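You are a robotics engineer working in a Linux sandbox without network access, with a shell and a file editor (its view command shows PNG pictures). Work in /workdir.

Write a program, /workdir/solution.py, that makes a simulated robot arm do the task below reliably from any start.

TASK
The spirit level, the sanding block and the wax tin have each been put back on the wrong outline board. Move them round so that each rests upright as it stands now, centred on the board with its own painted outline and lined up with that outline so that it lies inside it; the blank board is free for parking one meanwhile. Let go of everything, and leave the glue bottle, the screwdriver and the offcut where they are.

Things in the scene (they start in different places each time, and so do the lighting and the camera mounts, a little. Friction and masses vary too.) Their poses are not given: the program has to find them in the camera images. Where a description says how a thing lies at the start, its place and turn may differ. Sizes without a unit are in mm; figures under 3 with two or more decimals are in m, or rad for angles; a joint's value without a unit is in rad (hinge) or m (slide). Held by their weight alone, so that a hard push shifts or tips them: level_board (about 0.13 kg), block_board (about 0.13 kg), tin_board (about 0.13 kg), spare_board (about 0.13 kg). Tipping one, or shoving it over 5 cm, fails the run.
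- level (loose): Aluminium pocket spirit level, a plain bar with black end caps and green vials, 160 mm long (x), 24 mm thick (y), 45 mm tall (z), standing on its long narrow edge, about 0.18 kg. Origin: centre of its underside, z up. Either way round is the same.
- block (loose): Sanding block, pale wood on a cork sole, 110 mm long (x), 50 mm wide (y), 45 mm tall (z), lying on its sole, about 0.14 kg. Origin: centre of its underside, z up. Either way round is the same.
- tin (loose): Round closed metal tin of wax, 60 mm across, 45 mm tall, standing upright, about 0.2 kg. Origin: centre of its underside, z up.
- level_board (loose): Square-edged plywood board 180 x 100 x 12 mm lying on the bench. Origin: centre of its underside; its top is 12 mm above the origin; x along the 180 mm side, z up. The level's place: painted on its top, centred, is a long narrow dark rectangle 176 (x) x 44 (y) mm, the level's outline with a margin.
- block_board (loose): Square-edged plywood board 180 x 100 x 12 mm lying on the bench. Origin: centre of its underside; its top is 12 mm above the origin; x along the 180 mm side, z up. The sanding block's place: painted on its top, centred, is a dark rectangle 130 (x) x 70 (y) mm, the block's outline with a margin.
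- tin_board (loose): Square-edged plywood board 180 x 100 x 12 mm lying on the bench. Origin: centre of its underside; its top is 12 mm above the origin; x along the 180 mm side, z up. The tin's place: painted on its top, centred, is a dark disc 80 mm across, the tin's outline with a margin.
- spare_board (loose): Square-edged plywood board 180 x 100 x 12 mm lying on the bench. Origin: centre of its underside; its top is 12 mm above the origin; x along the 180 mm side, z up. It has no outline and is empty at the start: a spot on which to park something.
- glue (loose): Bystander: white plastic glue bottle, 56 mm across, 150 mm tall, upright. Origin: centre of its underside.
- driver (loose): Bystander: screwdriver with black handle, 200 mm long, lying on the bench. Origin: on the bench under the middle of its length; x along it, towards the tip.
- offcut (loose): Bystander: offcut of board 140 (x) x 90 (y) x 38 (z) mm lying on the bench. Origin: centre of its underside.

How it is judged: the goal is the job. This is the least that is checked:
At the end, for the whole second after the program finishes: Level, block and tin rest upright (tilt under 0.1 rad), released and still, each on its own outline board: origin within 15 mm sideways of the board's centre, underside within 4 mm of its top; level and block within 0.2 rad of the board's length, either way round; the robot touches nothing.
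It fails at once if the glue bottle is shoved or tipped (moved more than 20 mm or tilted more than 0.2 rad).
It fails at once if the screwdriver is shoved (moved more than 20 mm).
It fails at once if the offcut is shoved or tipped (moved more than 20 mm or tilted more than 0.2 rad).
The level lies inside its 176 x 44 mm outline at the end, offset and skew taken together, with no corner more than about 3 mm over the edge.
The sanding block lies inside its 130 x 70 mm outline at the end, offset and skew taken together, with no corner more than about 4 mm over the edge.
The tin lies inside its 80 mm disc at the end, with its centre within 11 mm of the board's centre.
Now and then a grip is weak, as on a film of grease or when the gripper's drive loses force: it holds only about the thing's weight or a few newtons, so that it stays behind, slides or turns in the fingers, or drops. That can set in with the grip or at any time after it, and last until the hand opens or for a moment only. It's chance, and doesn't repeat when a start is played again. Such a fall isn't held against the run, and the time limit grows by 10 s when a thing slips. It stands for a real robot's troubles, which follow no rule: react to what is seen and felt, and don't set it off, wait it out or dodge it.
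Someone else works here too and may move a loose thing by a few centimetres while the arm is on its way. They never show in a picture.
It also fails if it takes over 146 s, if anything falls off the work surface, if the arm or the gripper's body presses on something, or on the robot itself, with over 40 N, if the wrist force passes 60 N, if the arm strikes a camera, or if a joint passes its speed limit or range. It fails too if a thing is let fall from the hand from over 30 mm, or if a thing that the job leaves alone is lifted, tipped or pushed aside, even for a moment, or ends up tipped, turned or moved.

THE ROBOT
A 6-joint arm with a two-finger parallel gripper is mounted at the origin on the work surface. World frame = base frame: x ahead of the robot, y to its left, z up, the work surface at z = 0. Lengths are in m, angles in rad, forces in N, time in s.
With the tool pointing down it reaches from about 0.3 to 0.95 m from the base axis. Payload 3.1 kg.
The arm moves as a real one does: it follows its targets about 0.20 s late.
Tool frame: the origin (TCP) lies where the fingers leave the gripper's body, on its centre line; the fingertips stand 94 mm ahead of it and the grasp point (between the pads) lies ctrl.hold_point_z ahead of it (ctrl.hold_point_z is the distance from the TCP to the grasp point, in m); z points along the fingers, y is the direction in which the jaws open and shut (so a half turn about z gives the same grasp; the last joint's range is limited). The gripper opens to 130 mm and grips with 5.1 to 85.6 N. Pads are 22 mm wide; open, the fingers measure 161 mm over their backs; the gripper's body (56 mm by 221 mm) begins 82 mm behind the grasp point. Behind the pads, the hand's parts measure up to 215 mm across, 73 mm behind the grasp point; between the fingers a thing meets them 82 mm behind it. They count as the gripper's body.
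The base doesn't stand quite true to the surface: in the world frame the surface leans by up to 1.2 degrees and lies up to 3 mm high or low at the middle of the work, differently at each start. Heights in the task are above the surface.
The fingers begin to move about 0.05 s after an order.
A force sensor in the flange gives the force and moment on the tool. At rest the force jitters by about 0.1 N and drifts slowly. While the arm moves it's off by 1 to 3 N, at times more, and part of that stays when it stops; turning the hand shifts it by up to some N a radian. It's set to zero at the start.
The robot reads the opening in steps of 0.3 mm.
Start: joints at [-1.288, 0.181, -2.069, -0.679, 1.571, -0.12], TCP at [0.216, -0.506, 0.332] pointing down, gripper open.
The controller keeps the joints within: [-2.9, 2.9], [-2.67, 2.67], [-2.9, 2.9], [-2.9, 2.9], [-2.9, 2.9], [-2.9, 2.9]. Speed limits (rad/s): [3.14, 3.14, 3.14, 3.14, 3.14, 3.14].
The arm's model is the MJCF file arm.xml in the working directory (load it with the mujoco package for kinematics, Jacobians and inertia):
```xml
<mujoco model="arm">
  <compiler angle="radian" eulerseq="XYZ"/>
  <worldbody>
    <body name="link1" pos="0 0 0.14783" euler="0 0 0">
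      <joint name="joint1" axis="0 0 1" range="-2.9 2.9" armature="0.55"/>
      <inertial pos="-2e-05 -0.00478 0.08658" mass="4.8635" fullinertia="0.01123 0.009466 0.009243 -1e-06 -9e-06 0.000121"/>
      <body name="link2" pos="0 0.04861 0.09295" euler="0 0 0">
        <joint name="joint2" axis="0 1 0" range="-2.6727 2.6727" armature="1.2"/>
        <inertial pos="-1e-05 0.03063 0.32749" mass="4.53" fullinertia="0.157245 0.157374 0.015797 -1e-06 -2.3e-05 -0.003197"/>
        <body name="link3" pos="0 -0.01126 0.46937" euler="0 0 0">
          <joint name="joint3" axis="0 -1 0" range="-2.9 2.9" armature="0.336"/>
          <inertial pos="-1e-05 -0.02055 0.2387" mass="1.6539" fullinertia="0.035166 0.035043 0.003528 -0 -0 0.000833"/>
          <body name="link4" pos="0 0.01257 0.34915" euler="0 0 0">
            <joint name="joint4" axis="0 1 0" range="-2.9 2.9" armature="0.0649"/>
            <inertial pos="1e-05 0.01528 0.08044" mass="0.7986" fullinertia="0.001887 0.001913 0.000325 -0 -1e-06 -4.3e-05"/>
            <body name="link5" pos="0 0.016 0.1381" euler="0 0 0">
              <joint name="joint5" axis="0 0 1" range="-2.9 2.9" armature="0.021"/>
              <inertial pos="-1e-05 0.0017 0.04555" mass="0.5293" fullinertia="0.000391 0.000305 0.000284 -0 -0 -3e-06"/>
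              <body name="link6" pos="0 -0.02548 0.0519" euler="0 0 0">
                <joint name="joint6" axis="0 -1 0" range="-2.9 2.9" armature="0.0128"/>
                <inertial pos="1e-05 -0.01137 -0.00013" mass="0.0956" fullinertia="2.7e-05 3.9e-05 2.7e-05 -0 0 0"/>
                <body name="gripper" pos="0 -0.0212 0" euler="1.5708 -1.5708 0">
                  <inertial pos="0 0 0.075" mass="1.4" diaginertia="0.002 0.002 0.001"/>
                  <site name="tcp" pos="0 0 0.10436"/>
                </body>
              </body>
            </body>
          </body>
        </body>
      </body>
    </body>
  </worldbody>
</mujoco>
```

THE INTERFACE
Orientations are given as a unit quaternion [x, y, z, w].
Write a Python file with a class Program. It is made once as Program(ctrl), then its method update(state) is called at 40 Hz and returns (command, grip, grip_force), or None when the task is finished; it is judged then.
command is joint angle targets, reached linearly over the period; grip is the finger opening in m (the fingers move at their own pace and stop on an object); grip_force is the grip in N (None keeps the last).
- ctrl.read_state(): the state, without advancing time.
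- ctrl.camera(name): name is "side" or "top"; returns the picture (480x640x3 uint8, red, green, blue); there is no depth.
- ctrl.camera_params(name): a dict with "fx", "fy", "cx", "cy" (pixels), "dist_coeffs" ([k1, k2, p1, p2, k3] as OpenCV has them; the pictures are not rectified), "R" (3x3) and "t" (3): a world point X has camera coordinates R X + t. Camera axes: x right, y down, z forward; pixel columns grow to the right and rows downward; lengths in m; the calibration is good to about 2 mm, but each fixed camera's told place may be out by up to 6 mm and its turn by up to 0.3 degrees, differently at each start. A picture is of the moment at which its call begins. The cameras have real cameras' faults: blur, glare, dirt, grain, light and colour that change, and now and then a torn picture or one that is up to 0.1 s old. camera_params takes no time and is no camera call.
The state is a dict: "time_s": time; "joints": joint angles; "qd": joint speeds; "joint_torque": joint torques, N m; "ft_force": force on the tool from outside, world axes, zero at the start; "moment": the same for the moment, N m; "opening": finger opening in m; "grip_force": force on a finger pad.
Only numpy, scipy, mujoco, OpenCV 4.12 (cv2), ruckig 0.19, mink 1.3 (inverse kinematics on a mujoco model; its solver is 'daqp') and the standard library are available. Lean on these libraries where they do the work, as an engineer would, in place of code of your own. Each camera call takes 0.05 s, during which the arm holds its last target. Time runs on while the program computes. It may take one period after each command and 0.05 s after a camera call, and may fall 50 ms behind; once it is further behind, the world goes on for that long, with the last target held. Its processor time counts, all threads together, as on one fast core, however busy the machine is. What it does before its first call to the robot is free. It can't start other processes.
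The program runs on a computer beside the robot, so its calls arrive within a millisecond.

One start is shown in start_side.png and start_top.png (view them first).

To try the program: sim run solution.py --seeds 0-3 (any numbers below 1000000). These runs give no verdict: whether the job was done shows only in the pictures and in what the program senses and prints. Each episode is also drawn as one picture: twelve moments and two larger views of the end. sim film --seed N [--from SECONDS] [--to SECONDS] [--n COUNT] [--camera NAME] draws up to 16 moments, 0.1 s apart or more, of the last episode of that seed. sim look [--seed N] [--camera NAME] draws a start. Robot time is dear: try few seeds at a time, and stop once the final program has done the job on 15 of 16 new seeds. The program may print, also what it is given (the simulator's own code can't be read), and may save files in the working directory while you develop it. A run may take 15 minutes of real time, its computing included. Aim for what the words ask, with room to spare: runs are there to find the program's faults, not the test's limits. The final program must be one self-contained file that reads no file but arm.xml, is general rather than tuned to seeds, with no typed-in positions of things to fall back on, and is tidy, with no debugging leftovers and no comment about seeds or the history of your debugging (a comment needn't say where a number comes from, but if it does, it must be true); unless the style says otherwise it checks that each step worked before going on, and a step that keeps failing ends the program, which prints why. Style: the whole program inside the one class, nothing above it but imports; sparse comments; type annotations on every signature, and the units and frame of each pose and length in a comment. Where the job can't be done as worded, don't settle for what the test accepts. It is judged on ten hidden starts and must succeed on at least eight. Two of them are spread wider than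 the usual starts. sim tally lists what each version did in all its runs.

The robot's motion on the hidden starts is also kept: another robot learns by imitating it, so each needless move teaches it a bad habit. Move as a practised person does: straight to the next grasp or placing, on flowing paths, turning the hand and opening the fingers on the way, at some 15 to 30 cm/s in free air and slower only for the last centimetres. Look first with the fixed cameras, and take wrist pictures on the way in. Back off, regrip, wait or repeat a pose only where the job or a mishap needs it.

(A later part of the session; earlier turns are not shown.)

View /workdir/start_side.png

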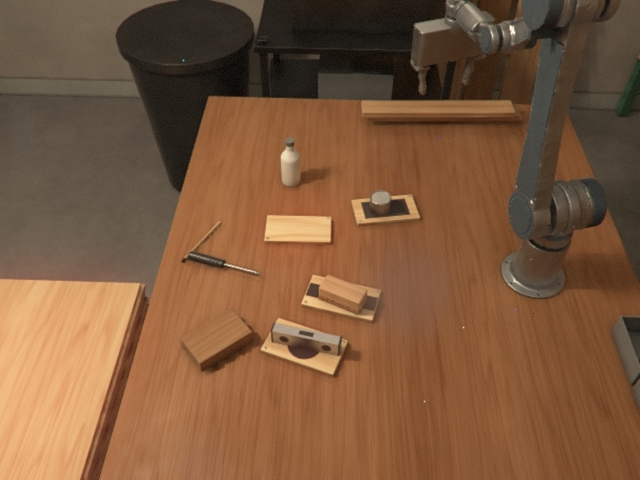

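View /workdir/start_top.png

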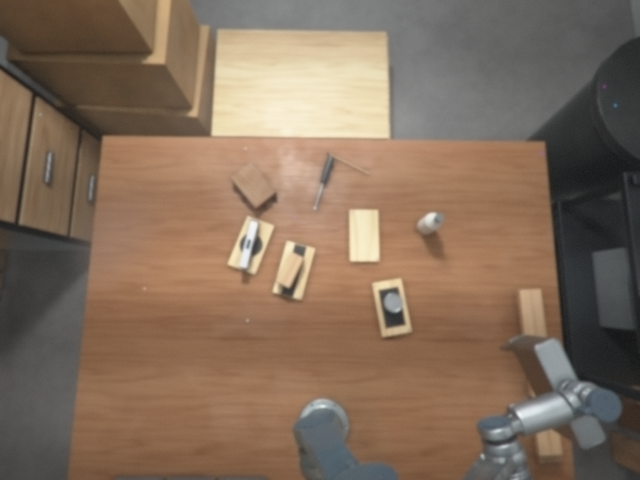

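```bash
cd /workdir; cat > solution.py <<'E'
from dataclasses import dataclass, field
from typing import Any, Callable, Generator, Iterator

import cv2
import mink
import mujoco
import numpy as np
import ruckig
from numpy.lib.stride_tricks import sliding_window_view
from scipy.optimize import linear_sum_assignment
from scipy.spatial.transform import Rotation


class Program:
    """Moves the level, the block and the tin onto their own outline boards.

    Units are m, rad, N and s unless marked px. The bench frame has the base frame's x and y,
    with z the height above the leaning bench. A thing's pose is (x, y, yaw) in the bench frame.
    A hand pose is (x, y, z, yaw, pitch) of the grasp point in the bench frame: at yaw 0 the jaws
    close along y, and pitch leans the hand about the jaw axis. A thing's own frame has its origin
    at the centre of its underside, x along its length and z up.
    """

    PERIOD = 0.025  # s
    CAMERAS = ("side", "top")
    ITEMS = ("tin", "block", "level")  # in order of preference for parking
    ROUND = ("tin", "glue")
    SIZE = {  # m, own frame
        "level": (0.160, 0.024, 0.045), "block": (0.110, 0.050, 0.045), "tin": (0.060, 0.060, 0.045),
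        "board": (0.180, 0.100, 0.012), "offcut": (0.140, 0.090, 0.038), "glue": (0.056, 0.056, 0.150),
    }
    OUTLINE = {"level": (0.176, 0.044), "block": (0.130, 0.070), "tin": (0.080, 0.080)}  # m, board's frame
    BOARD_TOP = 0.012  # m above the bench
    GRASP_HEIGHT = 0.026  # m above the item's underside
    GRIP_FORCE = 25.0  # N
    CRUISE, CAREFUL, CREEP = 0.27, 0.07, 0.02  # m/s
    CELL = 0.003  # m, step of the search grid on the bench
    FAINT = 0.035  # contrast per px at which an edge counts half
    CLUTTER = 0.15  # edge score given to what cannot be seen
    ARM_BOXES = (  # body, centre and half size in m in that body's frame
        ("link2", (0, 0.035, 0.24), (0.07, 0.09, 0.31)),
        ("link3", (0, -0.02, 0.0), (0.07, 0.07, 0.07)),
        ("link3", (0, -0.025, 0.19), (0.045, 0.05, 0.2)),
        ("link4", (0, 0.015, 0.07), (0.037, 0.04, 0.11)),
        ("link5", (0, 0.005, 0.05), (0.036, 0.045, 0.036)),
        ("gripper", (0, 0, 0.068), (0.029, 0.111, 0.044)),
    )

    @dataclass(eq=False)
    class Thing:
        kind: str
        pose: np.ndarray  # (x, y, yaw), bench frame
        base: float = 0.0  # m, underside above the bench
        paint: str = ""  # the item whose outline a board bears
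        cov: np.ndarray = field(default_factory=lambda: np.diag([0.004, 0.004, 0.05]) ** 2)  # of pose
        rumour: np.ndarray | None = None  # pose that one picture showed and a second must confirm
        pin: np.ndarray | None = None  # hand pose at which it was let go, until it is next seen
        seen: bool = True  # since it was last handled
        misses: int = 0

    @dataclass
    class View:
        camera: str
        colour: np.ndarray  # brightness and two colour differences, relative to the local light
        hidden: np.ndarray  # 1 where the robot may be in the way

    @dataclass
    class Fit:
        pose: np.ndarray  # (x, y, yaw), bench frame
        cov: np.ndarray
        visible: float  # share of the edges not hidden
        quality: float  # share of the visible edges found

    class Failure(Exception):
        pass

    def __init__(self, ctrl: Any) -> None:
        cv2.setNumThreads(1)
        self.ctrl = ctrl
        self.shapes = self.make_shapes()
        self.rims = {kind: self.make_rim(kind) for kind in self.SIZE}
        self.model = mujoco.MjModel.from_xml_path("arm.xml")
        self.data = mujoco.MjData(self.model)
        self.arm = mink.Configuration(self.model)
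        self.task = mink.FrameTask("tcp", "site", 1.0, 1.0)

        # Base frame: each camera's error of turn and of place, then the bench's x slope, y slope and height.
        self.calib = np.zeros(15)
        self.calib_cov = np.diag(np.r_[np.repeat([0.0025, 0.0035, 0.0025, 0.0035], 3), 0.011, 0.011, 0.002] ** 2)
        self.told = {camera: ctrl.camera_params(camera) for camera in self.CAMERAS}
        self.mounts = {camera: self.mount(camera, self.calib) for camera in self.CAMERAS}

        self.things: list[Program.Thing] = []
        self.held: Program.Thing | None = None
        self.backlog: list[tuple[Program.View, Program.Thing]] = []
        self.looked_at = 0.0
        self.changes = 0

        self.state = ctrl.read_state()
        self.clock = self.state["time_s"]
        self.arm.update(self.state["joints"])
        self.hand = self.hand_pose(self.state["joints"], 0.0)  # measured
        self.aim = self.hand.copy()  # commanded now
        self.goal = self.hand.copy()  # where the command is heading
        self.fall_speed = self.CRUISE
        self.opening = 0.13
        self.sweep = self.make_profile(self.aim[[0, 1, 3, 4]], [0.7, 0.7, 3.0, 2.0])
        self.hoist = self.make_profile(self.aim[[2]], [0.9])
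        self.script = self.job()

    def update(self, state: dict[str, Any]) -> tuple[np.ndarray, float, float] | None:
        self.state = state
        self.hand = self.hand_pose(state["joints"], self.aim[3])
        try:
            next(self.script)
        except StopIteration:
            return None
        except self.Failure as failure:
            print(f"Giving up: {failure}")
            return None
        return self.steer(), self.opening, self.GRIP_FORCE

    # ---- The job ----

    def job(self) -> Iterator[None]:
        self.survey()
        setbacks = dict.fromkeys(self.ITEMS, 0)
        while True:
            move = self.next_move()
            if move is None:
                yield from self.withdraw()
                if self.next_move() is None:
                    print("Done: each item is seen inside its own outline.")
                    return
                continue
            item, board = move
            setbacks[item.kind] += 1
            if setbacks[item.kind] > 6:
                raise self.Failure(f"the {item.kind} is still not in place after six moves")
            if item.misses >= 2:
                yield from self.recover(item)
            elif (yield from self.transfer(item, board)) is False:
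                yield from self.recover(item)

    def named(self, kind: str, paint: str = "") -> Thing:
        return next(t for t in self.things if (t.kind, t.paint) == (kind, paint))

    def leeway(self, item: Thing) -> float:
        """Least distance in m from the item's rim to the edge of its outline, negative outside."""
        board = self.named("board", item.kind)
        if abs(item.base - self.BOARD_TOP) > 0.004:
            return -1.0
        rim = (self.rim(item) - [*board.pose[:2], 0]) @ self.spin(board.pose[2])[:, :2]
        half = np.array(self.OUTLINE[item.kind]) / 2
        return float(half[0] - np.linalg.norm(rim, axis=1).max() if item.kind == "tin" else (half - np.abs(rim)).min())

    def occupants(self, board: Thing, item: Thing) -> list[Thing]:
        """The other items that are in the way of setting this one down on the board."""
        half = np.array(self.SIZE["board"][:2]) / 2 - 0.005
        return [other for other in map(self.named, self.ITEMS) if other is not item and (
            np.abs((self.rim(other) - [*board.pose[:2], 0]) @ self.spin(board.pose[2])[:, :2]) < half).all(1).any()]

    def next_move(self) -> tuple[Thing, Thing] | None:
        astray = [item for item in map(self.named, self.ITEMS) if self.leeway(item) < 0.001 or item.misses >= 2]
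        ready = [item for item in astray if not self.occupants(self.named("board", item.kind), item)]
        if ready:
            item = min(ready, key=lambda item: np.linalg.norm(item.pose[:2] - self.hand[:2]))
            return item, self.named("board", item.kind)
        for item in astray:
            blocks = any(item in self.occupants(self.named("board", other.kind), other) for other in astray)
            if blocks and not self.occupants(self.named("board"), item):
                return item, self.named("board")
        if astray:
            raise self.Failure("no board is free")
        return None

    def transfer(self, item: Thing, board: Thing) -> Generator[None, None, bool]:
        """Picks the item up and sets it down centred on the board; False after a mishap."""
        width = self.SIZE[item.kind][1]
        changes, hold, opening = -1, np.zeros(5), 0.0

        def grasp() -> np.ndarray:
            nonlocal changes, hold, opening
            if changes != self.changes:
                changes = self.changes
                hold, opening = self.choose_grasp(item, board)
            if self.hand[2] > item.base + 0.06 or np.linalg.norm(self.hand[:2] - item.pose[:2]) < 0.01:
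                self.opening = opening
            return self.attach(item.pose, item.base, hold)

        if not (yield from self.travel(grasp, item)):
            print(f"Could not reach round the {item.kind}.")
            return False
        if not (yield from self.close(item)):
            print(f"The fingers did not close on the {item.kind}.")
            return False
        hold, start = self.measure_hold(item), self.hand.copy()
        changes, turn = -1, 0.0

        def setting() -> np.ndarray:
            nonlocal changes, turn
            if changes != self.changes:
                changes = self.changes
                turn = self.choose_turn(item, board, hold, width + 0.016, self.aim[3])[1]
            return self.attach(board.pose + [0, 0, turn], self.BOARD_TOP, hold)

        yield from self.travel(setting, board)
        landed = self.holding() and (yield from self.set_down(setting))
        self.held = None
        item.pose, item.seen = self.detach(self.hand, hold), False
        item.cov = np.diag([0.004, 0.004, 0.05]) ** 2
        if not landed:
            print(f"The {item.kind} slipped from the fingers.")
            return False
        rise = self.hand[2] - self.BOARD_TOP - hold[2]
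        if abs(rise) < 0.005:
            self.learn(np.r_[np.zeros(12), self.hand[:2] - start[:2], 0], rise, 0.002)
        item.base, item.pin = self.BOARD_TOP, self.hand.copy()
        self.opening = width + 0.016
        for _ in range(60):
            if self.state["opening"] > width + 0.005:
                return True
            yield
        raise self.Failure("the fingers do not open")

    def close(self, item: Thing) -> Generator[None, None, bool]:
        self.opening, steady = 0.0, 0
        self.backlog.clear()
        for _ in range(60):
            before = self.state["opening"]
            yield
            pressing = self.state["grip_force"] > 0.3 and abs(self.state["opening"] - before) < 0.0005
            steady = steady + 1 if pressing else 0
            if steady >= 2 and self.state["opening"] < self.SIZE[item.kind][1] + 0.003:
                break
        self.held = item
        if not self.holding():
            self.held = None
        return self.held is item

    def holding(self) -> bool:
        return self.held is not None and abs(self.state["opening"] - self.SIZE[self.held.kind][1]) < 0.006

    def measure_hold(self, item: Thing) -> np.ndarray:
        """Hand pose in the own frame of the item just gripped, which the jaws have centred and squared."""
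        hand, along = self.hand, self.spin(self.hand[3])[:2, 0]
        shift = along @ (item.pose[:2] - hand[:2])
        item.pose = np.r_[hand[:2] + shift * along, hand[3]]
        view = self.take_view("side")
        fit = self.fit(view, item, self.search([view], item, 0.009, item.pose[2:])[1])
        if fit.visible > 0.3 and fit.quality > 0.4:
            variance = along @ fit.cov[:2, :2] @ along
            shift += along @ (fit.pose - item.pose)[:2] * 0.001 ** 2 / (0.001 ** 2 + variance)
            self.learn_from_jaws(view, item, fit, hand)
        return np.array([-shift, 0, hand[2] - item.base, 0, hand[4]])

    def set_down(self, target: Callable[[], np.ndarray]) -> Generator[None, None, bool]:
        """Lowers the held item until the board is felt to bear it."""
        forces = []
        for _ in range(160):
            self.goal = target() - [0, 0, 0.012, 0, 0]
            self.fall_speed = self.CAREFUL if self.aim[2] > self.goal[2] + 0.021 else self.CREEP
            forces.append(self.state["ft_force"][2])
            if not self.holding():
                return False
            if forces[-1] - self.free_force > 5.0:
                self.halt()
                return True
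            yield
        return False

    def withdraw(self) -> Iterator[None]:
        """Lifts the hand clear, and further out of the way until every item has been seen."""
        yield from self.back_off(0.14, 0.0)
        for attempt in range(4):
            for camera in self.CAMERAS:
                yield from self.inspect(camera)
            items = list(map(self.named, self.ITEMS))
            if all(item.seen and item.rumour is None and not item.misses for item in items) or self.next_move():
                return
            if attempt:
                yield from self.back_off(0.25, 0.1)
        raise self.Failure("cannot see whether every item is in place")

    def recover(self, item: Thing) -> Iterator[None]:
        """Finds an item again after a mishap, moving out of the cameras' way only as far as needed."""
        self.opening = max(self.opening, self.SIZE[item.kind][1] + 0.03)
        item.pin = item.rumour = None
        for height, retreat, radius in ((0.14, 0.0, 0.12), (0.25, 0.2, 0.18), (0.25, 0.1, 0.36)):
            yield from self.back_off(height, retreat)
            views = [self.take_view(camera) for camera in self.CAMERAS]
            if self.relocate(views, item, radius):
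                return
        raise self.Failure(f"the {item.kind} is not to be found upright")

    # ---- Grasps and clearance ----

    def attach(self, pose: np.ndarray, base: float, hold: np.ndarray) -> np.ndarray:
        """Hand pose for an item at pose and height base, from the hand pose in the item's own frame."""
        return np.r_[[*pose[:2], base] + self.spin(pose[2]) @ hold[:3], pose[2] + hold[3], hold[4]]

    def detach(self, hand: np.ndarray, hold: np.ndarray) -> np.ndarray:
        yaw = hand[3] - hold[3]
        return np.r_[(hand[:3] - self.spin(yaw) @ hold[:3])[:2], yaw]

    def headroom(self, hands: np.ndarray, opening: float, margin: float, skip: Thing | None,
                 load: Thing | None) -> np.ndarray:
        """Height (m, bench frame) below which each hand pose comes within margin (m) sideways of a thing."""
        points = np.vstack([self.rim(t) for t in self.things if t.kind != "board" and t is not skip])
        dx, dy = points[:, 0] - hands[:, :1], points[:, 1] - hands[:, 1:2]
        cos, sin = np.cos(hands[:, 3:4]), np.sin(hands[:, 3:4])
        along, across = cos * dx + sin * dy, np.abs(cos * dy - sin * dx)
        cos, sin = np.cos(hands[:, 4:]), np.sin(hands[:, 4:])
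        # Fingers and body: half thickness, half width, and both ends' height above the grasp point.
        parts = [(np.minimum(a * sin, b * sin) - thick * cos, np.maximum(a * sin, b * sin) + thick * cos,
                  wide, thick * np.abs(sin) - a * cos)
                 for thick, wide, a, b in ((0.012, opening / 2 + 0.016, -0.012, 0.073), (0.028, 0.111, 0.073, 0.17))]
        if load is not None:
            length, width, _ = self.SIZE[load.kind]
            parts.append((-length / 2 - 0.01, length / 2 + 0.01, width / 2, self.GRASP_HEIGHT))
        floors = [np.where((along > lo - margin) & (along < hi + margin) & (across < wide + margin),
                           points[:, 2] + drop, 0).max(1) for lo, hi, wide, drop in parts]
        return np.max(floors, axis=0)

    def awkwardness(self, item: Thing, hands: np.ndarray, opening: float) -> np.ndarray:
        """Cost of each hand pose for crowding other things, straining the last joint or hiding the tin."""
        cost = 100.0 * (np.abs(hands[:, 3] - np.arctan2(hands[:, 1], hands[:, 0])) > 2.4)
        for margin, penalty in ((0.02, 1.0), (0.012, 3.0), (0.005, 30.0)):
            cost += penalty * (self.headroom(hands, opening, margin, item, None) > hands[:, 2] - 0.004)
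        if item.kind == "tin":
            sight = self.eye("side")[:2] - hands[:, :2]
            cost += 1.5 * (np.abs(np.sin(hands[:, 3] - np.arctan2(sight[:, 1], sight[:, 0]))) > 0.72)
        return cost

    def turns(self, item: Thing, pose: np.ndarray, yaw: float) -> np.ndarray:
        """Turns that leave the item at pose looking the same, round the hand's yaw."""
        if item.kind == "tin":
            return yaw - pose[2] + np.arange(-12, 13) * np.pi / 16
        return np.pi * (np.round((yaw - pose[2]) / np.pi) + np.arange(-1, 2))

    def choose_turn(self, item: Thing, place: Thing, hold: np.ndarray, opening: float,
                    yaw: float) -> tuple[float, float]:
        """Cost and turn of the best way to have the hand on the item at a place, coming from yaw."""
        turns = self.turns(item, place.pose, yaw)
        base = item.base if place is item else self.BOARD_TOP
        hands = np.array([self.attach(place.pose + [0, 0, turn], base, hold) for turn in turns])
        cost = self.awkwardness(item, hands, opening) + 0.7 * np.abs(hands[:, 3] - yaw)
        return float(cost.min()), float(turns[cost.argmin()])

    def choose_grasp(self, item: Thing, board: Thing) -> tuple[np.ndarray, float]:
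        """Hand pose in the item's own frame and opening (m) that suit both the pick and the placing."""
        width, options = self.SIZE[item.kind][1], []
        reach = 0.0 if item.kind == "tin" else 0.025
        leans = [(0.0, 0.0)] + [(s * shift, s * pitch) for shift, pitch in ((0, 0.35), (0, 0.6), (reach, 0.7)) for s in (1, -1)]
        for shift, pitch in leans:
            for spare in (0.040, 0.024):
                hold = np.array([shift, 0, self.GRASP_HEIGHT, 0, pitch])
                pick, turn = self.choose_turn(item, item, hold, width + spare, self.aim[3])
                place, _ = self.choose_turn(item, board, hold, width + 0.016, item.pose[2] + turn)
                hold[:4] = np.r_[self.spin(turn) @ hold[:3], turn]
                options.append((pick + place + 4 * abs(pitch) + 100 * (0.040 - spare), hold, width + spare))
            if min(option[0] for option in options) < 2.5:
                break
        cost, hold, opening = min(options, key=lambda option: option[0])
        if cost > 30:
            raise self.Failure(f"there is no room for the hand round the {item.kind}")
        return hold, opening

    # ---- Motion ----

    def travel(self, target: Callable[[], np.ndarray], focus: Thing) -> Generator[None, None, bool]:
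        """Arches over whatever is in the way and down to a hand pose that follows what the cameras see."""
        load, forces = self.held, []
        self.looked_at = min(self.looked_at, self.state["time_s"])
        for _ in range(600):
            self.glance(focus)
            goal = target()
            way = goal - self.aim
            gap = np.linalg.norm(way[:2]) + 0.06 * np.abs(way[3:]).sum()
            shares = np.linspace(0, 1, 4 + int(gap / 0.025))
            floors = self.headroom(self.aim + shares[:, None] * way, max(self.opening, self.state["opening"]), 0.025, load, load)
            floors = np.maximum(floors + 0.018, 0.072)
            entry = goal[2] + (0.008 if load else 0.036)
            lined_up = gap < 0.007 or (gap < 0.03 and self.aim[2] > entry + 0.008)
            if lined_up or self.aim[2] > floors[shares * gap < 0.07].max() - 0.016 - (0.01 if load else 0):
                self.goal = goal.copy()
            self.goal[2] = goal[2] if lined_up and focus.rumour is None else floors.max()
            self.fall_speed = self.CAREFUL if self.aim[2] < entry + 0.018 else 0.2
            forces.append(self.state["ft_force"][2])
            self.free_force = float(np.median(forces[-20:]))
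            if (load and not self.holding()) or focus.misses >= 2 and not load:
                self.halt()
                return False
            if forces[-1] - self.free_force > 8.0 and self.hand[2] > self.aim[2]:
                self.halt()
                return False
            error = self.hand - goal
            if load:
                if gap < 0.002 and self.aim[2] < goal[2] + 0.012 and focus.rumour is None:
                    return True
            elif np.linalg.norm(error[:2]) < 0.003 and error[2] < 0.006 and np.abs(error[3:]).max() < 0.02:
                return True
            yield
        raise self.Failure("the arm does not reach its goal")

    def back_off(self, height: float, retreat: float) -> Iterator[None]:
        """Rises to height (m, bench frame), then draws in towards the base by up to retreat (m)."""
        radius = np.linalg.norm(self.aim[:2])
        spot = self.aim[:2] * max(radius - retreat, min(radius, 0.3)) / radius
        self.goal[2] = max(height, self.aim[2])
        for _ in range(200):
            if self.aim[2] > self.goal[2] - 0.05:
                self.goal[:2] = spot
            if np.linalg.norm(self.hand[:3] - [*spot, self.goal[2]]) < 0.012:
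                return
            yield
        raise self.Failure("the arm does not back off")

    def halt(self) -> None:
        """Takes back the downward command that the lagging arm has yet to follow, and brakes."""
        order = self.hoist[1]
        if self.hand[2] > self.aim[2]:
            self.aim[2] = self.hand[2]
            order.current_position = [self.hand[2] + self.bench(self.hand)]
            order.current_velocity = order.current_acceleration = [0.0]
        self.goal = self.aim.copy()
        self.goal[[0, 1, 3, 4]] += 0.25 * np.array(self.sweep[1].current_velocity)

    def make_profile(self, start: np.ndarray, acceleration: list[float]) -> tuple[Any, Any, Any]:
        order = ruckig.InputParameter(len(start))
        order.current_position = start.tolist()
        order.max_acceleration = acceleration
        order.max_jerk = [7 * a for a in acceleration]
        order.synchronization = ruckig.Synchronization.Phase
        return ruckig.Ruckig(len(start), self.PERIOD), order, ruckig.OutputParameter(len(start))

    def steer(self) -> np.ndarray:
        """Joint targets one period further along smooth horizontal and vertical profiles to the goal."""
        now = self.ctrl.read_state()["time_s"]
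        steps, self.clock = int(np.clip(round((now - self.clock) / self.PERIOD), 1, 3)), now
        sweep, hoist = self.sweep[1], self.hoist[1]
        if np.abs(self.goal[[0, 1, 3, 4]] - sweep.target_position).max() > 1e-6:
            heading = np.abs(self.goal[:2] - self.aim[:2]) + 1e-6
            shares = np.maximum(heading / np.linalg.norm(heading), 0.4)
            sweep.max_velocity = [*self.CRUISE * shares, 1.2, 0.8]
            sweep.target_position = self.goal[[0, 1, 3, 4]].tolist()
        hoist.target_position = [self.goal[2] + self.bench(self.aim)]
        hoist.max_velocity, hoist.min_velocity = [0.2], [-self.fall_speed]
        for generator, order, result in steps * (self.sweep, self.hoist):
            generator.update(order, result)
            result.pass_to_input(order)
        self.aim[[0, 1, 3, 4]] = sweep.current_position
        self.aim[2] = hoist.current_position[0] - self.bench(self.aim)

        turn = Rotation.from_euler("ZYX", [self.aim[3], self.aim[4], np.pi]).as_matrix()
        tcp = [*self.aim[:2], hoist.current_position[0]] - self.ctrl.hold_point_z * turn[:, 2]
        self.task.set_target(mink.SE3.from_rotation_and_translation(mink.SO3.from_matrix(turn), tcp))
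        for _ in range(2):
            self.arm.integrate_inplace(mink.solve_ik(self.arm, [self.task], 1.0, "daqp", 1e-6), 1.0)
        return self.arm.q.copy()

    def hand_pose(self, joints: np.ndarray, yaw: float) -> np.ndarray:
        """Hand pose at the joint angles, its yaw within a half turn of the given one."""
        self.data.qpos[:] = joints
        mujoco.mj_kinematics(self.model, self.data)
        turn = self.data.site("tcp").xmat.reshape(3, 3)
        x, y, z = self.data.site("tcp").xpos + self.ctrl.hold_point_z * turn[:, 2]
        heading, pitch, _ = Rotation.from_matrix(turn).as_euler("ZYX")
        return np.array([x, y, z - self.bench(np.array([x, y])), yaw + (heading - yaw + np.pi) % (2 * np.pi) - np.pi, pitch])

    # ---- Finding and following things ----

    def survey(self) -> None:
        """Finds everything in the first pictures, and reconciles the two cameras."""
        for _ in range(3):
            views = [self.take_view(camera, 3) for camera in self.CAMERAS]
            self.things = []
            boards = self.find_boards(views)
            self.find_items(views, boards)
            qualities = [max(self.fit(view, t, t.pose).quality for view in views) for t in self.things]
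            if min(qualities) > 0.35:
                break
        else:
            raise self.Failure("cannot make out the four boards and the three items")
        self.reconcile(views, self.things, 0.0, 0.002)
        for kind, radius in (("glue", 0.06), ("offcut", 0.15)):
            tiles = [self.Thing(kind, np.array([x, y, 0.0])) for x in np.arange(0.34 + radius, 0.95, 2 * radius)
                     for y in np.arange(radius - 0.6, 0.6, 2 * radius)]
            found = [self.search(views, tile, radius, self.all_yaws(kind)) for tile in tiles]
            self.things.append(self.Thing(kind, max(found, key=lambda f: f[0])[1]))
        for thing in self.things:
            for view in views:
                self.absorb(thing, self.fit(view, thing, thing.pose))
        self.looked_at = self.clock = self.ctrl.read_state()["time_s"]

    def all_yaws(self, kind: str) -> np.ndarray:
        return np.zeros(1) if kind in self.ROUND else np.arange(-18, 18) * np.pi / 36

    def find_boards(self, views: list[View]) -> list[Thing]:
        # The grid covers the bench in front of the robot: centre in the bench frame, half size in cells.
        area, reach, yaws = self.Thing("board", np.array([0.57, 0.0, 0.0])), (105, 190), self.all_yaws("board")
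        side, top = (self.match(view, area, "board", reach, yaws) for view in views)
        scores = top + np.array([cv2.dilate(layer, np.ones((11, 15))) for layer in side])
        boards = []
        for _ in range(4):
            k, i, j = np.unravel_index(scores.argmax(), scores.shape)
            scores[:, max(i - 28, 0):i + 29, max(j - 28, 0):j + 29] = 0
            boards.append(self.Thing("board", np.r_[area.pose[:2] + self.CELL * (np.array([i, j]) - reach), yaws[k]]))
        self.reconcile(views, boards, 0.024, 0.003)
        return boards

    def find_items(self, views: list[View], boards: list[Thing]) -> None:
        found = [[self.search(views, self.Thing(kind, board.pose, self.BOARD_TOP), 0.054, self.all_yaws(kind))
                  for board in boards] for kind in self.ITEMS]
        _, places = linear_sum_assignment([[-score for score, _ in row] for row in found])
        self.things = [self.Thing(kind, row[i][1], self.BOARD_TOP) for kind, row, i in zip(self.ITEMS, found, places)]
        self.things += boards
        scores = [[-self.search(views, boards[i], self.CELL, boards[i].pose[2:], "outline " + kind)[0] for i in places]
                  for kind in self.ITEMS]
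        for kind, i in zip(self.ITEMS, linear_sum_assignment(scores)[1]):
            boards[places[i]].paint = kind

    def reconcile(self, views: list[View], things: list[Thing], radius: float, sigma: float) -> None:
        """Corrects the calibration by where the two cameras, searching within radius (m), put the same things."""
        rows, errors = [], []
        for thing in things:
            yaws = thing.pose[2] + np.array([-0.04, 0.0, 0.04])
            side, top = (self.fit(view, thing, self.search([view], thing, radius, yaws)[1]).pose for view in views)
            rows.append(self.sensitivity("side", thing) - self.sensitivity("top", thing))
            errors.append((side - top)[:2])
            thing.pose = (side + top) / 2
        step = self.learn(np.vstack(rows), np.concatenate(errors), sigma)
        for thing in things:
            if thing not in self.things:
                thing.pose[:2] -= sum(self.sensitivity(camera, thing) for camera in self.CAMERAS) @ step / 2

    def glance(self, focus: Thing) -> None:
        """One period's share of watching: takes a picture when one is due, or checks one thing in the last."""
        doubts = [t for t in self.things if t.rumour is not None]
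        wait = 0.1 if focus in doubts else 0.4
        if self.state["time_s"] > self.looked_at + wait:
            hidden = {camera: self.silhouette(camera, self.state) for camera in self.CAMERAS}
            side, top = (self.in_sight(camera, hidden[camera], focus) for camera in self.CAMERAS)
            if max(side, top) > 0.35:
                view = self.take_view("side" if side > min(0.6, top - 0.15) else "top")
                order = sorted(self.things, key=lambda t: (t is not focus, t not in doubts, t.seen))
                self.backlog = [(view, t) for t in order if t is not self.held]
            else:
                self.looked_at += 0.1
        if self.backlog:
            self.track(*self.backlog.pop(0))

    def inspect(self, camera: str) -> Iterator[None]:
        self.backlog.clear()
        view = self.take_view(camera)
        for thing in self.things:
            self.track(view, thing)
            yield

    def track(self, view: View, thing: Thing) -> None:
        """Refines the thing's pose; believes that it was moved once two pictures agree."""
        if self.in_sight(view.camera, view.hidden, thing) < 0.3:
            return
        here = self.fit(view, thing, thing.pose)
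        yaws = thing.pose[2] + (np.zeros(1) if thing.kind in self.ROUND else np.arange(-5, 6) * 0.09)
        best = self.search([view], thing, 0.06, yaws)[1]
        there = self.fit(view, thing, best) if self.distance(thing, best, here.pose) > 0.006 else here
        if there.quality < here.quality + 0.08 or there.visible < 0.3:
            there = here
        self.note(view, thing, here, there)
        if there.visible < 0.3:
            return
        if there.quality < 0.36:
            thing.rumour = None
            thing.misses += thing.kind in self.ITEMS and view.camera == "side" and there.visible > 0.8
            return
        if self.distance(thing, there.pose, thing.pose) > (0.007 if thing.seen else 0.012):
            if there.quality < 0.45:
                return
            if thing.rumour is None or self.distance(thing, there.pose, thing.rumour) > 0.006:
                thing.rumour = there.pose
                return
            print(f"The {' '.join((thing.paint, thing.kind)).strip()} has moved.")
            thing.pose, thing.cov, thing.pin = there.pose.copy(), there.cov, None
            self.changes += 1
        thing.rumour, thing.misses = None, 0
        self.absorb(thing, there)
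        if there.visible > 0.65:
            thing.seen = True
            if thing.pin is not None:
                self.learn_from_jaws(view, thing, there, thing.pin)
                thing.pin = None

    def note(self, *args):
        pass

    def distance(self, thing: Thing, a: np.ndarray, b: np.ndarray) -> float:
        """Roughly how far (m) the thing's ends lie apart in two poses."""
        turn = 0.0 if thing.kind in self.ROUND else np.sin(a[2] - b[2])
        return float(np.linalg.norm([*(a - b)[:2], turn * self.SIZE[thing.kind][0] / 2]))

    def absorb(self, thing: Thing, fit: Fit) -> None:
        thing.cov = thing.cov + np.diag([0.0004, 0.0004, 0.004]) ** 2
        gain = thing.cov @ np.linalg.inv(thing.cov + fit.cov)
        thing.pose = thing.pose + gain @ (fit.pose - thing.pose)
        thing.cov = thing.cov - gain @ thing.cov

    def relocate(self, views: list[View], item: Thing, radius: float) -> bool:
        """Looks for the item upright within radius (m) of where it was lost."""
        found = []
        for base in (0.0, self.BOARD_TOP):
            item.base = base
            pose = self.search(views, item, radius, self.all_yaws(item.kind))[1]
            fits = [self.fit(view, item, pose) for view in views]
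            visible = sum(fit.visible for fit in fits)
            found.append((sum(fit.quality * fit.visible for fit in fits) / max(visible, 0.7), base, pose, fits))
        quality, item.base, pose, fits = max(found, key=lambda f: f[0])
        if quality < 0.45:
            return False
        item.pose, item.cov, item.misses, item.seen = pose, np.diag([0.01, 0.01, 0.1]) ** 2, 0, True
        for fit in fits:
            self.absorb(item, fit)
        return True

    # ---- Matching edges ----

    def take_view(self, camera: str, count: int = 1) -> View:
        state = self.ctrl.read_state()
        self.looked_at = state["time_s"]
        pictures = [self.ctrl.camera(camera) for _ in range(count)]
        rgb = (pictures[0] if count == 1 else np.median(pictures, axis=0)).astype(np.float32)
        rgb = cv2.GaussianBlur(rgb, (0, 0), 0.8)
        light = cv2.GaussianBlur(cv2.resize(rgb, (80, 60), interpolation=cv2.INTER_AREA).mean(2), (0, 0), 3)
        gain = cv2.resize(1 / (light + 10), rgb.shape[1::-1])
        mix = np.array([[0.33, 0.34, 0.33], [1.3, -1.3, 0], [0, 0.8, -0.8]], np.float32)
        return self.View(camera, cv2.transform(rgb, mix) * gain[..., None], self.silhouette(camera, state))

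    def silhouette(self, camera: str, state: dict[str, Any]) -> np.ndarray:
        """Mask of the robot and its load, now and as long ago as a picture can be old."""
        mask = np.zeros((480, 640), np.uint8)
        corners = np.array([(x, y, z) for x in (-1, 1) for y in (-1, 1) for z in (-1, 1)])
        boxes = [*self.ARM_BOXES]
        boxes += [("gripper", (0, s * (state["opening"] / 2 + 0.008), 0.152), (0.012, 0.009, 0.047)) for s in (-1, 1)]
        if self.held is not None and self.hand[2] > self.held.base + self.GRASP_HEIGHT + 0.008:
            boxes.append(("gripper", (0, 0, 0.19), np.array(self.SIZE[self.held.kind]) / 2 + 0.005))
        clouds = [[] for _ in boxes]
        for age in (0.0, 0.1):
            self.hand_pose(state["joints"] - age * state["qd"], 0.0)
            for cloud, (name, centre, half) in zip(clouds, boxes):
                body = self.data.body(name)
                cloud.append(body.xpos + (centre + corners * half) @ body.xmat.reshape(3, 3).T)
        for points in map(np.vstack, clouds):
            points[:, 2] -= self.bench(points.T)
            self.cover(mask, camera, points)
        return mask

    def cover(self, mask: np.ndarray, camera: str, points: np.ndarray) -> None:
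        hull = cv2.convexHull(np.rint(self.project(camera, points)).astype(np.int32))
        cv2.fillConvexPoly(mask, hull, 1)
        cv2.polylines(mask, [hull], True, 1, 4)

    def clutter(self, view: View, thing: Thing) -> np.ndarray:
        """Mask of the pixels that belong to the robot or to other things."""
        mask = view.hidden.copy()
        for other in self.things:
            if other not in (thing, self.held) and (other.kind != "board" or thing.kind in ("glue", "offcut")):
                rim = self.rim(other)
                self.cover(mask, view.camera, np.vstack([rim, rim - [0, 0, self.SIZE[other.kind][2]]]))
        return mask

    def in_sight(self, camera: str, hidden: np.ndarray, thing: Thing) -> float:
        points = self.edges(thing.kind + thing.paint, thing.pose, thing.base, camera)[0]
        pixels = self.project(camera, points[None]).astype(np.float32)
        return 1 - float(cv2.remap(hidden, pixels, None, cv2.INTER_NEAREST, borderValue=1).mean())

    def match(self, view: View, thing: Thing, shape: str, reach: tuple[int, int], yaws: np.ndarray) -> np.ndarray:
        """Edge scores from 0 to 1, indexed [yaw, x, y], of the shape shifted by up to reach cells."""
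        size = self.SIZE[thing.kind]
        height = thing.base + size[2] * (1.0 if thing.kind == "board" else 0.65)
        pad = int((np.hypot(*size[:2]) / 2 + size[2]) / self.CELL) + 2
        xs, ys = (centre + self.CELL * np.arange(-n - pad, n + pad + 1) for centre, n in zip(thing.pose, reach))
        pixels = self.project(view.camera, np.stack(np.broadcast_arrays(xs[:, None], ys, height), -1)).astype(np.float32)
        plan = cv2.remap(view.colour, pixels, None, cv2.INTER_LINEAR, borderMode=cv2.BORDER_REPLICATE)
        dx, dy = cv2.Sobel(plan, -1, 0, 1, scale=1 / 8), cv2.Sobel(plan, -1, 1, 0, scale=1 / 8)
        xx, yy, xy = (cv2.transform(a * b, np.ones((1, 3))) for a, b in ((dx, dx), (dy, dy), (dx, dy)))
        power = xx + yy
        scale = 1 / ((power + cv2.dilate(power, np.ones((3, 3)))) / 2 + self.FAINT ** 2)
        angles = (np.arange(12, dtype=np.float32) * np.float32(np.pi / 6))[:, None, None]
        response = np.maximum(2 * (xx - yy) * np.cos(angles) + 4 * xy * np.sin(angles) - power, 0) * scale
        response[:, cv2.remap(self.clutter(view, thing), pixels, None, cv2.INTER_NEAREST, borderValue=1) > 0] = self.CLUTTER
        windows = sliding_window_view(response, (2 * reach[0] + 1, 2 * reach[1] + 1), axis=(1, 2))
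        eye, scores = self.eye(view.camera), []
        for yaw in yaws:
            points, tangents, weights = self.edges(shape, np.r_[thing.pose[:2], yaw], thing.base, view.camera)
            rays = np.stack([points, points + 0.001 * tangents]) - eye
            start, end = eye[:2] + rays[..., :2] * (height - eye[2]) / rays[..., 2:]
            bins = np.rint(np.arctan2(*(end - start).T[::-1]) * 12 / np.pi + 6).astype(int) % 12
            i, j = np.clip(np.rint((start - thing.pose[:2]) / self.CELL).astype(int) + pad, 0, 2 * pad).T
            scores.append(np.einsum("n,nij->ij", (weights / weights.sum()).astype(np.float32), windows[bins, i, j]))
        return np.array(scores)

    def search(self, views: list[View], thing: Thing, radius: float, yaws: np.ndarray,
               shape: str = "") -> tuple[float, np.ndarray]:
        """Best score and its pose within radius (m) of the thing."""
        n = round(radius / self.CELL)
        scores = sum(self.match(view, thing, shape or thing.kind + thing.paint, (n, n), yaws) for view in views)
        k, i, j = np.unravel_index(scores.argmax(), scores.shape)
        return float(scores[k, i, j]) / len(views), np.r_[thing.pose[:2] + self.CELL * (np.array([i, j]) - n), yaws[k]]

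    def fit(self, view: View, thing: Thing, start: np.ndarray) -> Fit:
        """Draws the thing's edges from the start pose onto the nearest edges in the picture."""
        pose, mask = start.copy(), self.clutter(view, thing)
        steps = np.arange(-4, 4.1, 0.5)  # px across the edge
        prior = np.diag(np.array([0.02, 0.02, 0.2]) ** -2)
        for tolerance in (2.0, 1.2, 0.8, 0.8):  # px
            points, tangents, weights = self.edges(thing.kind + thing.paint, pose, thing.base, view.camera)
            swing = (points - [*pose[:2], 0])[:, [1, 0, 2]] * [-1, 1, 0] * (thing.kind not in self.ROUND)
            nudges = np.stack(np.broadcast_arrays(0, tangents, [1, 0, 0], [0, 1, 0], swing))
            pixels = self.project(view.camera, points + 1e-4 * nudges)
            run = (pixels[1] - pixels[0]) / np.linalg.norm(pixels[1] - pixels[0], axis=1, keepdims=True)
            normal = run[:, ::-1] * [-1, 1]
            jacobian = ((pixels[2:] - pixels[0]) * normal).sum(2).T / 1e-4
            probes = pixels[0][:, None] + steps[:, None] * normal[:, None]
            free = cv2.remap(mask, pixels[:1].astype(np.float32), None, cv2.INTER_NEAREST, borderValue=1)[0] == 0
            colour = sum(cv2.remap(view.colour, (probes + s * run[:, None]).astype(np.float32), None, cv2.INTER_CUBIC)
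                         for s in (-1, 0, 1)) / 3
            slope = np.linalg.norm(colour[:, 2:] - colour[:, :-2], axis=2)
            left, mid, right = slope[:, :-2], slope[:, 1:-1], slope[:, 2:]
            offset = steps[2:-2] + 0.25 * (right - left) / np.maximum(2 * mid - left - right, 1e-6)
            merit = ((mid >= left) & (mid > right)) * mid ** 2 / (mid ** 2 + self.FAINT ** 2)
            merit = merit / (1 + (offset / tolerance) ** 2) ** 2
            best = np.arange(len(merit)), merit.argmax(1)
            trust = merit[best] * weights * free
            spread = np.linalg.inv(jacobian.T @ (jacobian * trust[:, None]) + prior)
            pose += spread @ jacobian.T @ (trust * offset[best])
        floor = np.diag([0.0005, 0.0005, 0.005] if view.camera == "side" else [0.0012, 0.0012, 0.012]) ** 2
        visible = (weights * free).sum()
        return self.Fit(pose, spread + floor, visible / weights.sum(), trust.sum() / max(visible, 1.0))

    # ---- Cameras and calibration ----

    def bench(self, point: np.ndarray) -> float:
        """Height (m, base frame) of the bench under a point."""
        return self.calib[12] * (point[0] - 0.55) + self.calib[13] * point[1] + self.calib[14]

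    def mount(self, camera: str, calib: np.ndarray) -> np.ndarray:
        """Map (3x4, m) from the bench frame to the camera's frame."""
        told, i = self.told[camera], 6 * self.CAMERAS.index(camera)
        turn = np.asarray(told["R"])
        lean = np.eye(4)[:3]
        lean[2] += [calib[12], calib[13], 0, calib[14] - 0.55 * calib[12]]
        lean[:, 3] += turn.T @ told["t"] - calib[i + 3:i + 6]
        return turn @ cv2.Rodrigues(calib[i:i + 3])[0] @ lean

    def project(self, camera: str, points: np.ndarray, mount: np.ndarray | None = None) -> np.ndarray:
        """Pixels of points (m, bench frame)."""
        told, mount = self.told[camera], self.mounts[camera] if mount is None else mount
        k1, k2, p1, p2, k3 = told["dist_coeffs"]
        seen = points @ mount[:, :3].T + mount[:, 3]
        x, y = seen[..., 0] / seen[..., 2], seen[..., 1] / seen[..., 2]
        r2 = x * x + y * y
        scale = 1 + r2 * (k1 + r2 * (k2 + r2 * k3)) + 2 * (p1 * y + p2 * x)
        return np.stack([(x * scale + p2 * r2) * told["fx"] + told["cx"], (y * scale + p1 * r2) * told["fy"] + told["cy"]], -1)

    def eye(self, camera: str) -> np.ndarray:
        """The camera's place (m, bench frame)."""
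        return -np.linalg.solve(self.mounts[camera][:, :3], self.mounts[camera][:, 3])

    def displacement(self, camera: str, thing: Thing, mounts: list[np.ndarray]) -> np.ndarray:
        """How far in x and y (m, bench frame; a column each) the thing would seem off if these mounts were true."""
        point = np.r_[thing.pose[:2], thing.base + self.SIZE[thing.kind][2]]
        pixel = self.project(camera, point)
        by_place = (self.project(camera, point + 1e-5 * np.eye(3)[:2]) - pixel).T / 1e-5
        return np.linalg.solve(by_place, np.array([self.project(camera, point, m) - pixel for m in mounts]).T)

    def sensitivity(self, camera: str, thing: Thing) -> np.ndarray:
        return self.displacement(camera, thing, [self.mount(camera, self.calib + d) for d in 1e-5 * np.eye(15)]) / 1e-5

    def learn(self, rows: np.ndarray, errors: np.ndarray | float, sigma: float) -> np.ndarray:
        """Kalman update of the calibration from errors (m) that rows predict; carries the poses along."""
        rows = np.atleast_2d(rows)
        gain = self.calib_cov @ rows.T @ np.linalg.inv(rows @ self.calib_cov @ rows.T + sigma ** 2 * np.eye(len(rows)))
        step = gain @ np.atleast_1d(errors)
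        self.calib = self.calib + step
        self.calib_cov = self.calib_cov - gain @ rows @ self.calib_cov
        mounts = {camera: self.mount(camera, self.calib) for camera in self.CAMERAS}
        for thing in self.things:
            thing.pose[:2] -= sum(self.displacement(camera, thing, [mounts[camera]])[:, 0] for camera in self.CAMERAS) / 2
        self.mounts = mounts
        return step

    def learn_from_jaws(self, view: View, item: Thing, fit: Fit, hand: np.ndarray) -> None:
        """An item that was midway between the jaws shows the camera's error in that direction."""
        across = self.spin(hand[3])[:2, 1]
        sigma = np.sqrt(across @ fit.cov[:2, :2] @ across + (0.001 / fit.visible) ** 2)
        self.learn(across @ self.sensitivity(view.camera, item), across @ (fit.pose[:2] - hand[:2]), sigma)

    # ---- Shapes ----

    @staticmethod
    def spin(yaw: float) -> np.ndarray:
        cos, sin = np.cos(yaw), np.sin(yaw)
        return np.array([[cos, -sin, 0], [sin, cos, 0], [0, 0, 1]])

    def rim(self, thing: Thing) -> np.ndarray:
        """Points (m, bench frame) round the thing's top."""
        return self.rims[thing.kind] @ self.spin(thing.pose[2]).T + [*thing.pose[:2], thing.base]

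    def make_rim(self, kind: str) -> np.ndarray:
        angles = np.arange(32) * np.pi / 16
        rim = np.c_[np.cos(angles), np.sin(angles)]
        if kind not in self.ROUND:
            rim /= np.abs(rim).max(1, keepdims=True)
        return np.c_[rim / 2, np.ones(32)] * self.SIZE[kind]

    def edges(self, shape: str, pose: np.ndarray, base: float, camera: str) -> tuple[np.ndarray, np.ndarray, np.ndarray]:
        """Points (m, bench frame), tangents and weights of the edges that face the camera."""
        rows, turn, origin = self.shapes[shape], self.spin(pose[2]), np.array([*pose[:2], base])
        sight = (self.eye(camera) - origin) @ turn
        sight /= np.linalg.norm(sight)
        a, b = rows[:, 6:9] @ sight, rows[:, 9:12] @ sight
        rows = rows[np.where(rows[:, 12] > 0, (a * b < 0) & (sight[2] < 0.95), np.maximum(a, b) > 0.25)]
        return rows[:, :3] @ turn.T + origin, rows[:, 3:6] @ turn.T, rows[:, 13]

    def make_shapes(self) -> dict[str, np.ndarray]:
        """Edge samples (m, own frame), a row each: point, tangent, both faces' normals, is smooth, weight."""
        x, y, z = np.eye(3)

        def line(a: np.ndarray, b: np.ndarray, faces: tuple, weight: float = 1.0, smooth: bool = False) -> list:
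            length = np.linalg.norm(b - a)
            n = max(2, round(length / 0.008))
            return [np.r_[a + (b - a) * (i + 0.5) / n, (b - a) / length, *faces, smooth, weight] for i in range(n)]

        def rectangle(size: tuple, height: float, lid: np.ndarray, weight: float, painted: bool = False) -> list:
            rows = []
            for along, out in ((x, y), (x, -y), (y, x), (y, -x)):
                middle, half = out * [*size[:2], 0] / 2 + height * z, along * [*size[:2], 0] / 2
                rows += line(middle - half, middle + half, (lid if painted else out, lid), weight)
            return rows

        def circle(centre: np.ndarray, radius: float, lid: np.ndarray, weight: float, painted: bool = False) -> list:
            angles = np.linspace(0, 2 * np.pi, round(radius * 900), endpoint=False)
            outs = [x * np.cos(a) + np.cross(lid, x) * np.sin(a) for a in angles]
            return [np.r_[centre + radius * out, np.cross(lid, out), lid if painted else out, lid, 0, weight] for out in outs]

        def box(size: tuple) -> list:
            rows = rectangle(size, size[2], z, 1.0) + rectangle(size, 0.0, -z, 0.5)
            for a, b in ((x, y), (x, -y), (-x, y), (-x, -y)):
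                foot = (a + b) * size / 2
                rows += line(foot, foot + size[2] * z, (a, b))
            return rows

        def barrel(radius: float, height: float) -> list:
            rows = circle(0 * z, radius, -z, 0.5)
            outs = [x * np.cos(a) + y * np.sin(a) for a in np.linspace(0, 2 * np.pi, 25)]
            for a, b in zip(outs, outs[1:]):
                foot = radius * (a + b) / np.linalg.norm(a + b)
                rows += line(foot, foot + height * z, (a, b), smooth=True)
            return rows

        shapes = {kind: box(self.SIZE[kind]) for kind in ("level", "block", "offcut")}
        shapes["level"] += rectangle((0.034, 0.012), 0.045, z, 1.0, True)
        for along in (x, -x):
            for face in (y, -y):
                shapes["level"] += circle(0.05 * along + 0.012 * face + 0.0225 * z, 0.0105, face, 1.0, True)
        shapes["tin"] = barrel(0.030, 0.045) + circle(0.044 * z, 0.0295, z, 1.0)
        shapes["glue"] = barrel(0.028, 0.100) + circle(0.150 * z, 0.012, z, 1.0)
        shapes["board"] = rectangle(self.SIZE["board"], self.BOARD_TOP, z, 1.0)
        for kind in ("level", "block"):
            rows = rectangle(self.OUTLINE[kind], self.BOARD_TOP, z, 2.0, True)
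            shapes["outline " + kind] = [row for row in rows if abs(row[0]) < 0.087]  # apart from the board's edge
        shapes["outline tin"] = circle(self.BOARD_TOP * z, self.OUTLINE["tin"][0] / 2, z, 2.0, True)
        for kind in self.ITEMS:
            shapes["board" + kind] = shapes["board"] + shapes["outline " + kind]
        return {name: np.array(rows) for name, rows in shapes.items()}
E
cat > dev/wrap.txt <<'E'

import pickle, os, time
Base = Program
class Ctl:
    def __init__(s, c): s.c=c; s.pics=[]; s.hold_point_z=c.hold_point_z
    def read_state(s): return s.c.read_state()
    def camera_params(s,n): return s.c.camera_params(n)
    def camera(s,n):
        st=s.c.read_state(); im=s.c.camera(n); s.pics.append((n,st,im)); return im
class Program(Base):
    def __init__(s, c):
        s.rec=[]; s.notes=[]; s.w=Ctl(c); super().__init__(s.w)
        s.name=f"runs/r{len(os.listdir('runs')):03d}"; os.mkdir(s.name); print(s.name); s.np=0; s.weak=False; s.f=open(s.name+'/log','wb')
        pickle.dump(('told',s.told),s.f)
    def note(s,view,t,here,there):
        s.notes.append((s.looked_at,view.camera,t.kind+t.paint,t.pose.copy(),vars(here).copy(),vars(there).copy()))
    def learn_from_jaws(s,view,item,fit,hand):
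        print(f"  {s.state['time_s']:.1f} jaws {item.kind} {view.camera} err {1e3*s.spin(hand[3])[:2,1]@(fit.pose[:2]-hand[:2]):.1f} vis {fit.visible:.2f} q {fit.quality:.2f}") if VERB else 0
        super().learn_from_jaws(view,item,fit,hand)
    def transfer(s,item,board):
        print(f"  {s.state['time_s']:.1f} {item.kind}->{board.paint or 'spare'}") if VERB or s.rec[-1:] and getattr(s,'odd',0) else 0
        return (yield from super().transfer(item,board))
    def recover(s,item):
        s.odd=1; print(f"  {s.state['time_s']:.1f} recover {item.kind} at",item.pose.round(3))
        yield from super().recover(item)
        print(f"  {s.state['time_s']:.1f} found",item.pose.round(3),item.base)
    def update(s,state):
        t0=time.process_time(); ch=s.changes
        r=super().update(state)
        if ch!=s.changes: print(f"    at {state['time_s']:.1f}, hand",s.hand.round(3))
        w=s.held is not None and state['grip_force']<20
        if w!=s.weak and s.held is not None: print(f"  {state['time_s']:.2f} grip {state['grip_force']:.1f} {s.held.kind} h {s.hand[2]:.3f}")
        s.weak=w
        pickle.dump(('rec',state,s.aim.copy(),s.hand.copy(),s.goal.copy(),s.opening,s.held.kind if s.held else '',time.process_time()-t0),s.f); s.rec=[1]
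        for n in s.notes: pickle.dump(('note',*n),s.f)
        s.notes=[]
        for p in s.w.pics: pickle.dump(('pic',*p,s.calib.copy(),[(t.kind,t.pose.copy(),t.base,t.paint) for t in s.things],s.held.kind if s.held else ''),s.f)
        s.w.pics=[]; s.f.flush()
        if r is None and s.things:
            out=[]
            for k in s.ITEMS:
                i,b=s.named(k),s.named('board',k)
                d=(i.pose-b.pose)[:2]@s.spin(b.pose[2])[:2,:2]*1e3
                out.append(f"{k} ({d[0]:.1f},{d[1]:.1f},{0 if k=='tin' else np.sin(i.pose[2]-b.pose[2]):.3f}) room {s.leeway(i)*1e3:.1f}")
            print('  ',' | '.join(out))
        return r
E
cat > dev/run.sh <<'E'
#!/bin/bash
cd /workdir; mkdir -p runs
{ cat solution.py; echo "VERB=${V:-0}"; cat dev/wrap.txt; [ -n "$X" ] && cat $X; } > dev/logged.py
sim run dev/logged.py --seeds $1 | grep -v "drawn, pic\|printed:" | sed 's/peaks (forces.*limit)//'
E
chmod +x dev/run.sh
cat > dev/lib.py <<'E'
import pickle,sys,numpy as np,cv2
sys.path.insert(0,'/workdir')
np.set_printoptions(suppress=True,linewidth=200)
from solution import Program
def load(r):
    o={'rec':[],'note':[],'pic':[],'told':[]}
    with open(f'/workdir/runs/r{int(r):03d}/log','rb') as f:
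        while True:
            try: x=pickle.load(f)
            except Exception: break
            o[x[0]].append(x[1:])
    return o
class Still:
    hold_point_z=.0821
    def __init__(s,told,st): s.told=told; s.st=st
    def camera_params(s,n): return s.told[n]
    def read_state(s): return s.st
    def camera(s,n): return s.im[n] if isinstance(s.im,dict) else s.im
def at(L,pic):
    n,st,im,calib,things,held=pic
    c=Still(L['told'][0][0],st); c.im=im; p=Program(c); p.calib=calib; p.mounts={k:p.mount(k,calib) for k in p.CAMERAS}
    p.things=[p.Thing(k,po.copy(),b,pa) for k,po,b,pa in things]; p.held=p.named(held) if held else None
    p.hand=p.hand_pose(st['joints'],0)
    return p,p.take_view(n)
def draw(p,v,im,S=2,things=None):
    o=cv2.resize(im[...,::-1],None,fx=S,fy=S,interpolation=cv2.INTER_CUBIC)
    cs,_=cv2.findContours(cv2.resize(v.hidden,None,fx=S,fy=S),cv2.RETR_LIST,cv2.CHAIN_APPROX_SIMPLE); cv2.drawContours(o,cs,-1,(0,0,255))
    for t in things or p.things:
        for u in p.project(v.camera,p.edges(t.kind+t.paint,t.pose,t.base,v.camera)[0]):
            cv2.circle(o,tuple(np.rint((u+.5)*S-.5).astype(int)),1,(255,0,0) if t.kind=='board' else (0,255,0),-1)
    return o
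E
cat > dev/offl.py <<'E'
from lib import *
import time
for k in range(16):
    d=pickle.load(open(f'/workdir/data/s{k}.pkl','rb'))
    c=Still({n:d[n+'_p'] for n in('side','top')},d['state']);c.im={n:d[n][0] for n in('side','top')}
    p=Program(c);t=time.process_time();p.survey();t=time.process_time()-t
    it,b=p.next_move();t2=time.process_time();g=p.choose_grasp(it,b);t2=time.process_time()-t2
    v=[p.take_view(n) for n in p.CAMERAS]
    print(k,round(t,2),round(t2,3),g[0].round(2),g[1],[(o.kind) for k in p.ITEMS for o in p.occupants(p.named('board',k),None)],p.named('glue').pose.round(2),p.named('offcut').pose.round(2),np.round([p.fit(v[0],t,t.pose).quality for t in p.things],2))
E
OMP_NUM_THREADS=1 python dev/offl.py
```

```text
0 1.01 0.003 [ 0.    0.    0.03 -1.21  0.  ] 0.1 ['level', 'tin', 'block'] [ 0.74 -0.32  0.  ] [0.77 0.36 0.01] [0.47 0.58 0.66 0.93 0.73 0.65 0.71 0.68 0.58]
1 0.99 0.003 [ 0.    0.    0.03 -1.17  0.  ] 0.1 ['level', 'tin', 'block'] [ 0.68 -0.33  0.  ] [0.79 0.37 0.78] [0.61 0.6  0.78 0.87 0.61 0.68 0.65 0.64 0.56]
2 1.0 0.003 [ 0.    0.    0.03 -1.17  0.  ] 0.1 ['level', 'tin', 'block'] [ 0.71 -0.33  0.  ] [0.73 0.28 0.21] [0.58 0.7  0.56 0.83 0.65 0.64 0.51 0.61 0.49]
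3 0.99 0.003 [ 0.    0.    0.03 -1.17  0.  ] 0.1 ['level', 'tin', 'block'] [ 0.71 -0.3   0.  ] [0.68 0.27 0.79] [0.52 0.7  0.59 0.92 0.76 0.56 0.74 0.55 0.64]
4 1.01 0.003 [ 0.    0.    0.03 -1.19  0.  ] 0.1 ['level', 'tin', 'block'] [ 0.72 -0.33  0.  ] [0.73 0.32 0.43] [0.65 0.42 0.68 0.88 0.71 0.81 0.73 0.67 0.62]
5 0.96 0.003 [ 0.    0.    0.03 -1.15  0.  ] 0.1 ['level', 'tin', 'block'] [ 0.7  -0.33  0.  ] [0.73 0.37 0.77] [0.56 0.62 0.68 0.59 0.6  0.54 0.52 0.74 0.62]
6 0.98 0.003 [ 0.    0.    0.03 -1.15  0.  ] 0.1 ['level', 'tin', 'block'] [ 0.72 -0.32  0.  ] [0.74 0.33 1.16] [0.61 0.7  0.63 0.94 0.83 0.64 0.77 0.69 0.48]
7 0.95 0.003 [ 0.    0.    0.03 -1.21  0.  ] 0.1 ['level', 'tin', 'block'] [ 0.69 -0.3   0.  ] [0.79 0.39 0.7 ] [0.57 0.62 0.7  0.88 0.85 0.81 0.71 0.69 0.6 ]
8 1.0 0.003 [ 0.    0.    0.03 -1.17  0.  ] 0.1 ['level', 'tin', 'block'] [ 0.72 -0.3   0.  ] [0.7  0.28 0.66] [0.59 0.67 0.64 0.86 0.78 0.69 0.74 0.73 0.49]
9 0.95 0.003 [ 0.    0.    0.03 -1.17  0.  ] 0.1 ['level', 'tin', 'block'] [ 0.71 -0.3   0.  ] [0.74 0.29 0.86] [0.34 0.69 0.65 0.81 0.61 0.6  0.37 0.49 0.54]
10 0.92 0.003 [ 0.    0.    0.03 -1.15  0.  ] 0.1 ['level', 'tin', 'block'] [ 0.66 -0.35  0.  ] [0.6  0.26 0.74] [0.6  0.69 0.68 0.84 0.78 0.8  0.78 0.64 0.5 ]
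11 0.97 0.003 [ 0.    0.    0.03 -1.19  0.  ] 0.1 ['level', 'tin', 'block'] [ 0.68 -0.33  0.  ] [0.74 0.33 0.33] [0.61 0.67 0.6  0.88 0.9  0.76 0.77 0.75 0.57]
12 0.96 0.003 [ 0.    0.    0.03 -1.21  0.  ] 0.1 ['level', 'tin', 'block'] [ 0.71 -0.3   0.  ] [0.84 0.47 1.08] [0.56 0.73 0.56 0.87 0.65 0.76 0.69 0.53 0.53]
13 0.95 0.003 [ 0.    0.    0.03 -1.17  0.  ] 0.1 ['level', 'tin', 'block'] [ 0.74 -0.28  0.  ] [0.71 0.3  0.37] [0.62 0.63 0.5  0.85 0.84 0.84 0.81 0.65 0.66]
14 0.95 0.003 [ 0.    0.    0.03 -1.21  0.  ] 0.1 ['level', 'tin', 'block'] [ 0.74 -0.28  0.  ] [0.69 0.39 0.35] [0.49 0.57 0.67 0.92 0.82 0.76 0.78 0.65 0.48]
15 0.93 0.003 [ 0.    0.    0.03 -1.13  0.  ] 0.1 ['level', 'tin', 'block'] [ 0.69 -0.3   0.  ] [0.79 0.41 0.48] [0.47 0.66 0.64 0.91 0.82 0.67 0.78 0.59 0.46]
```

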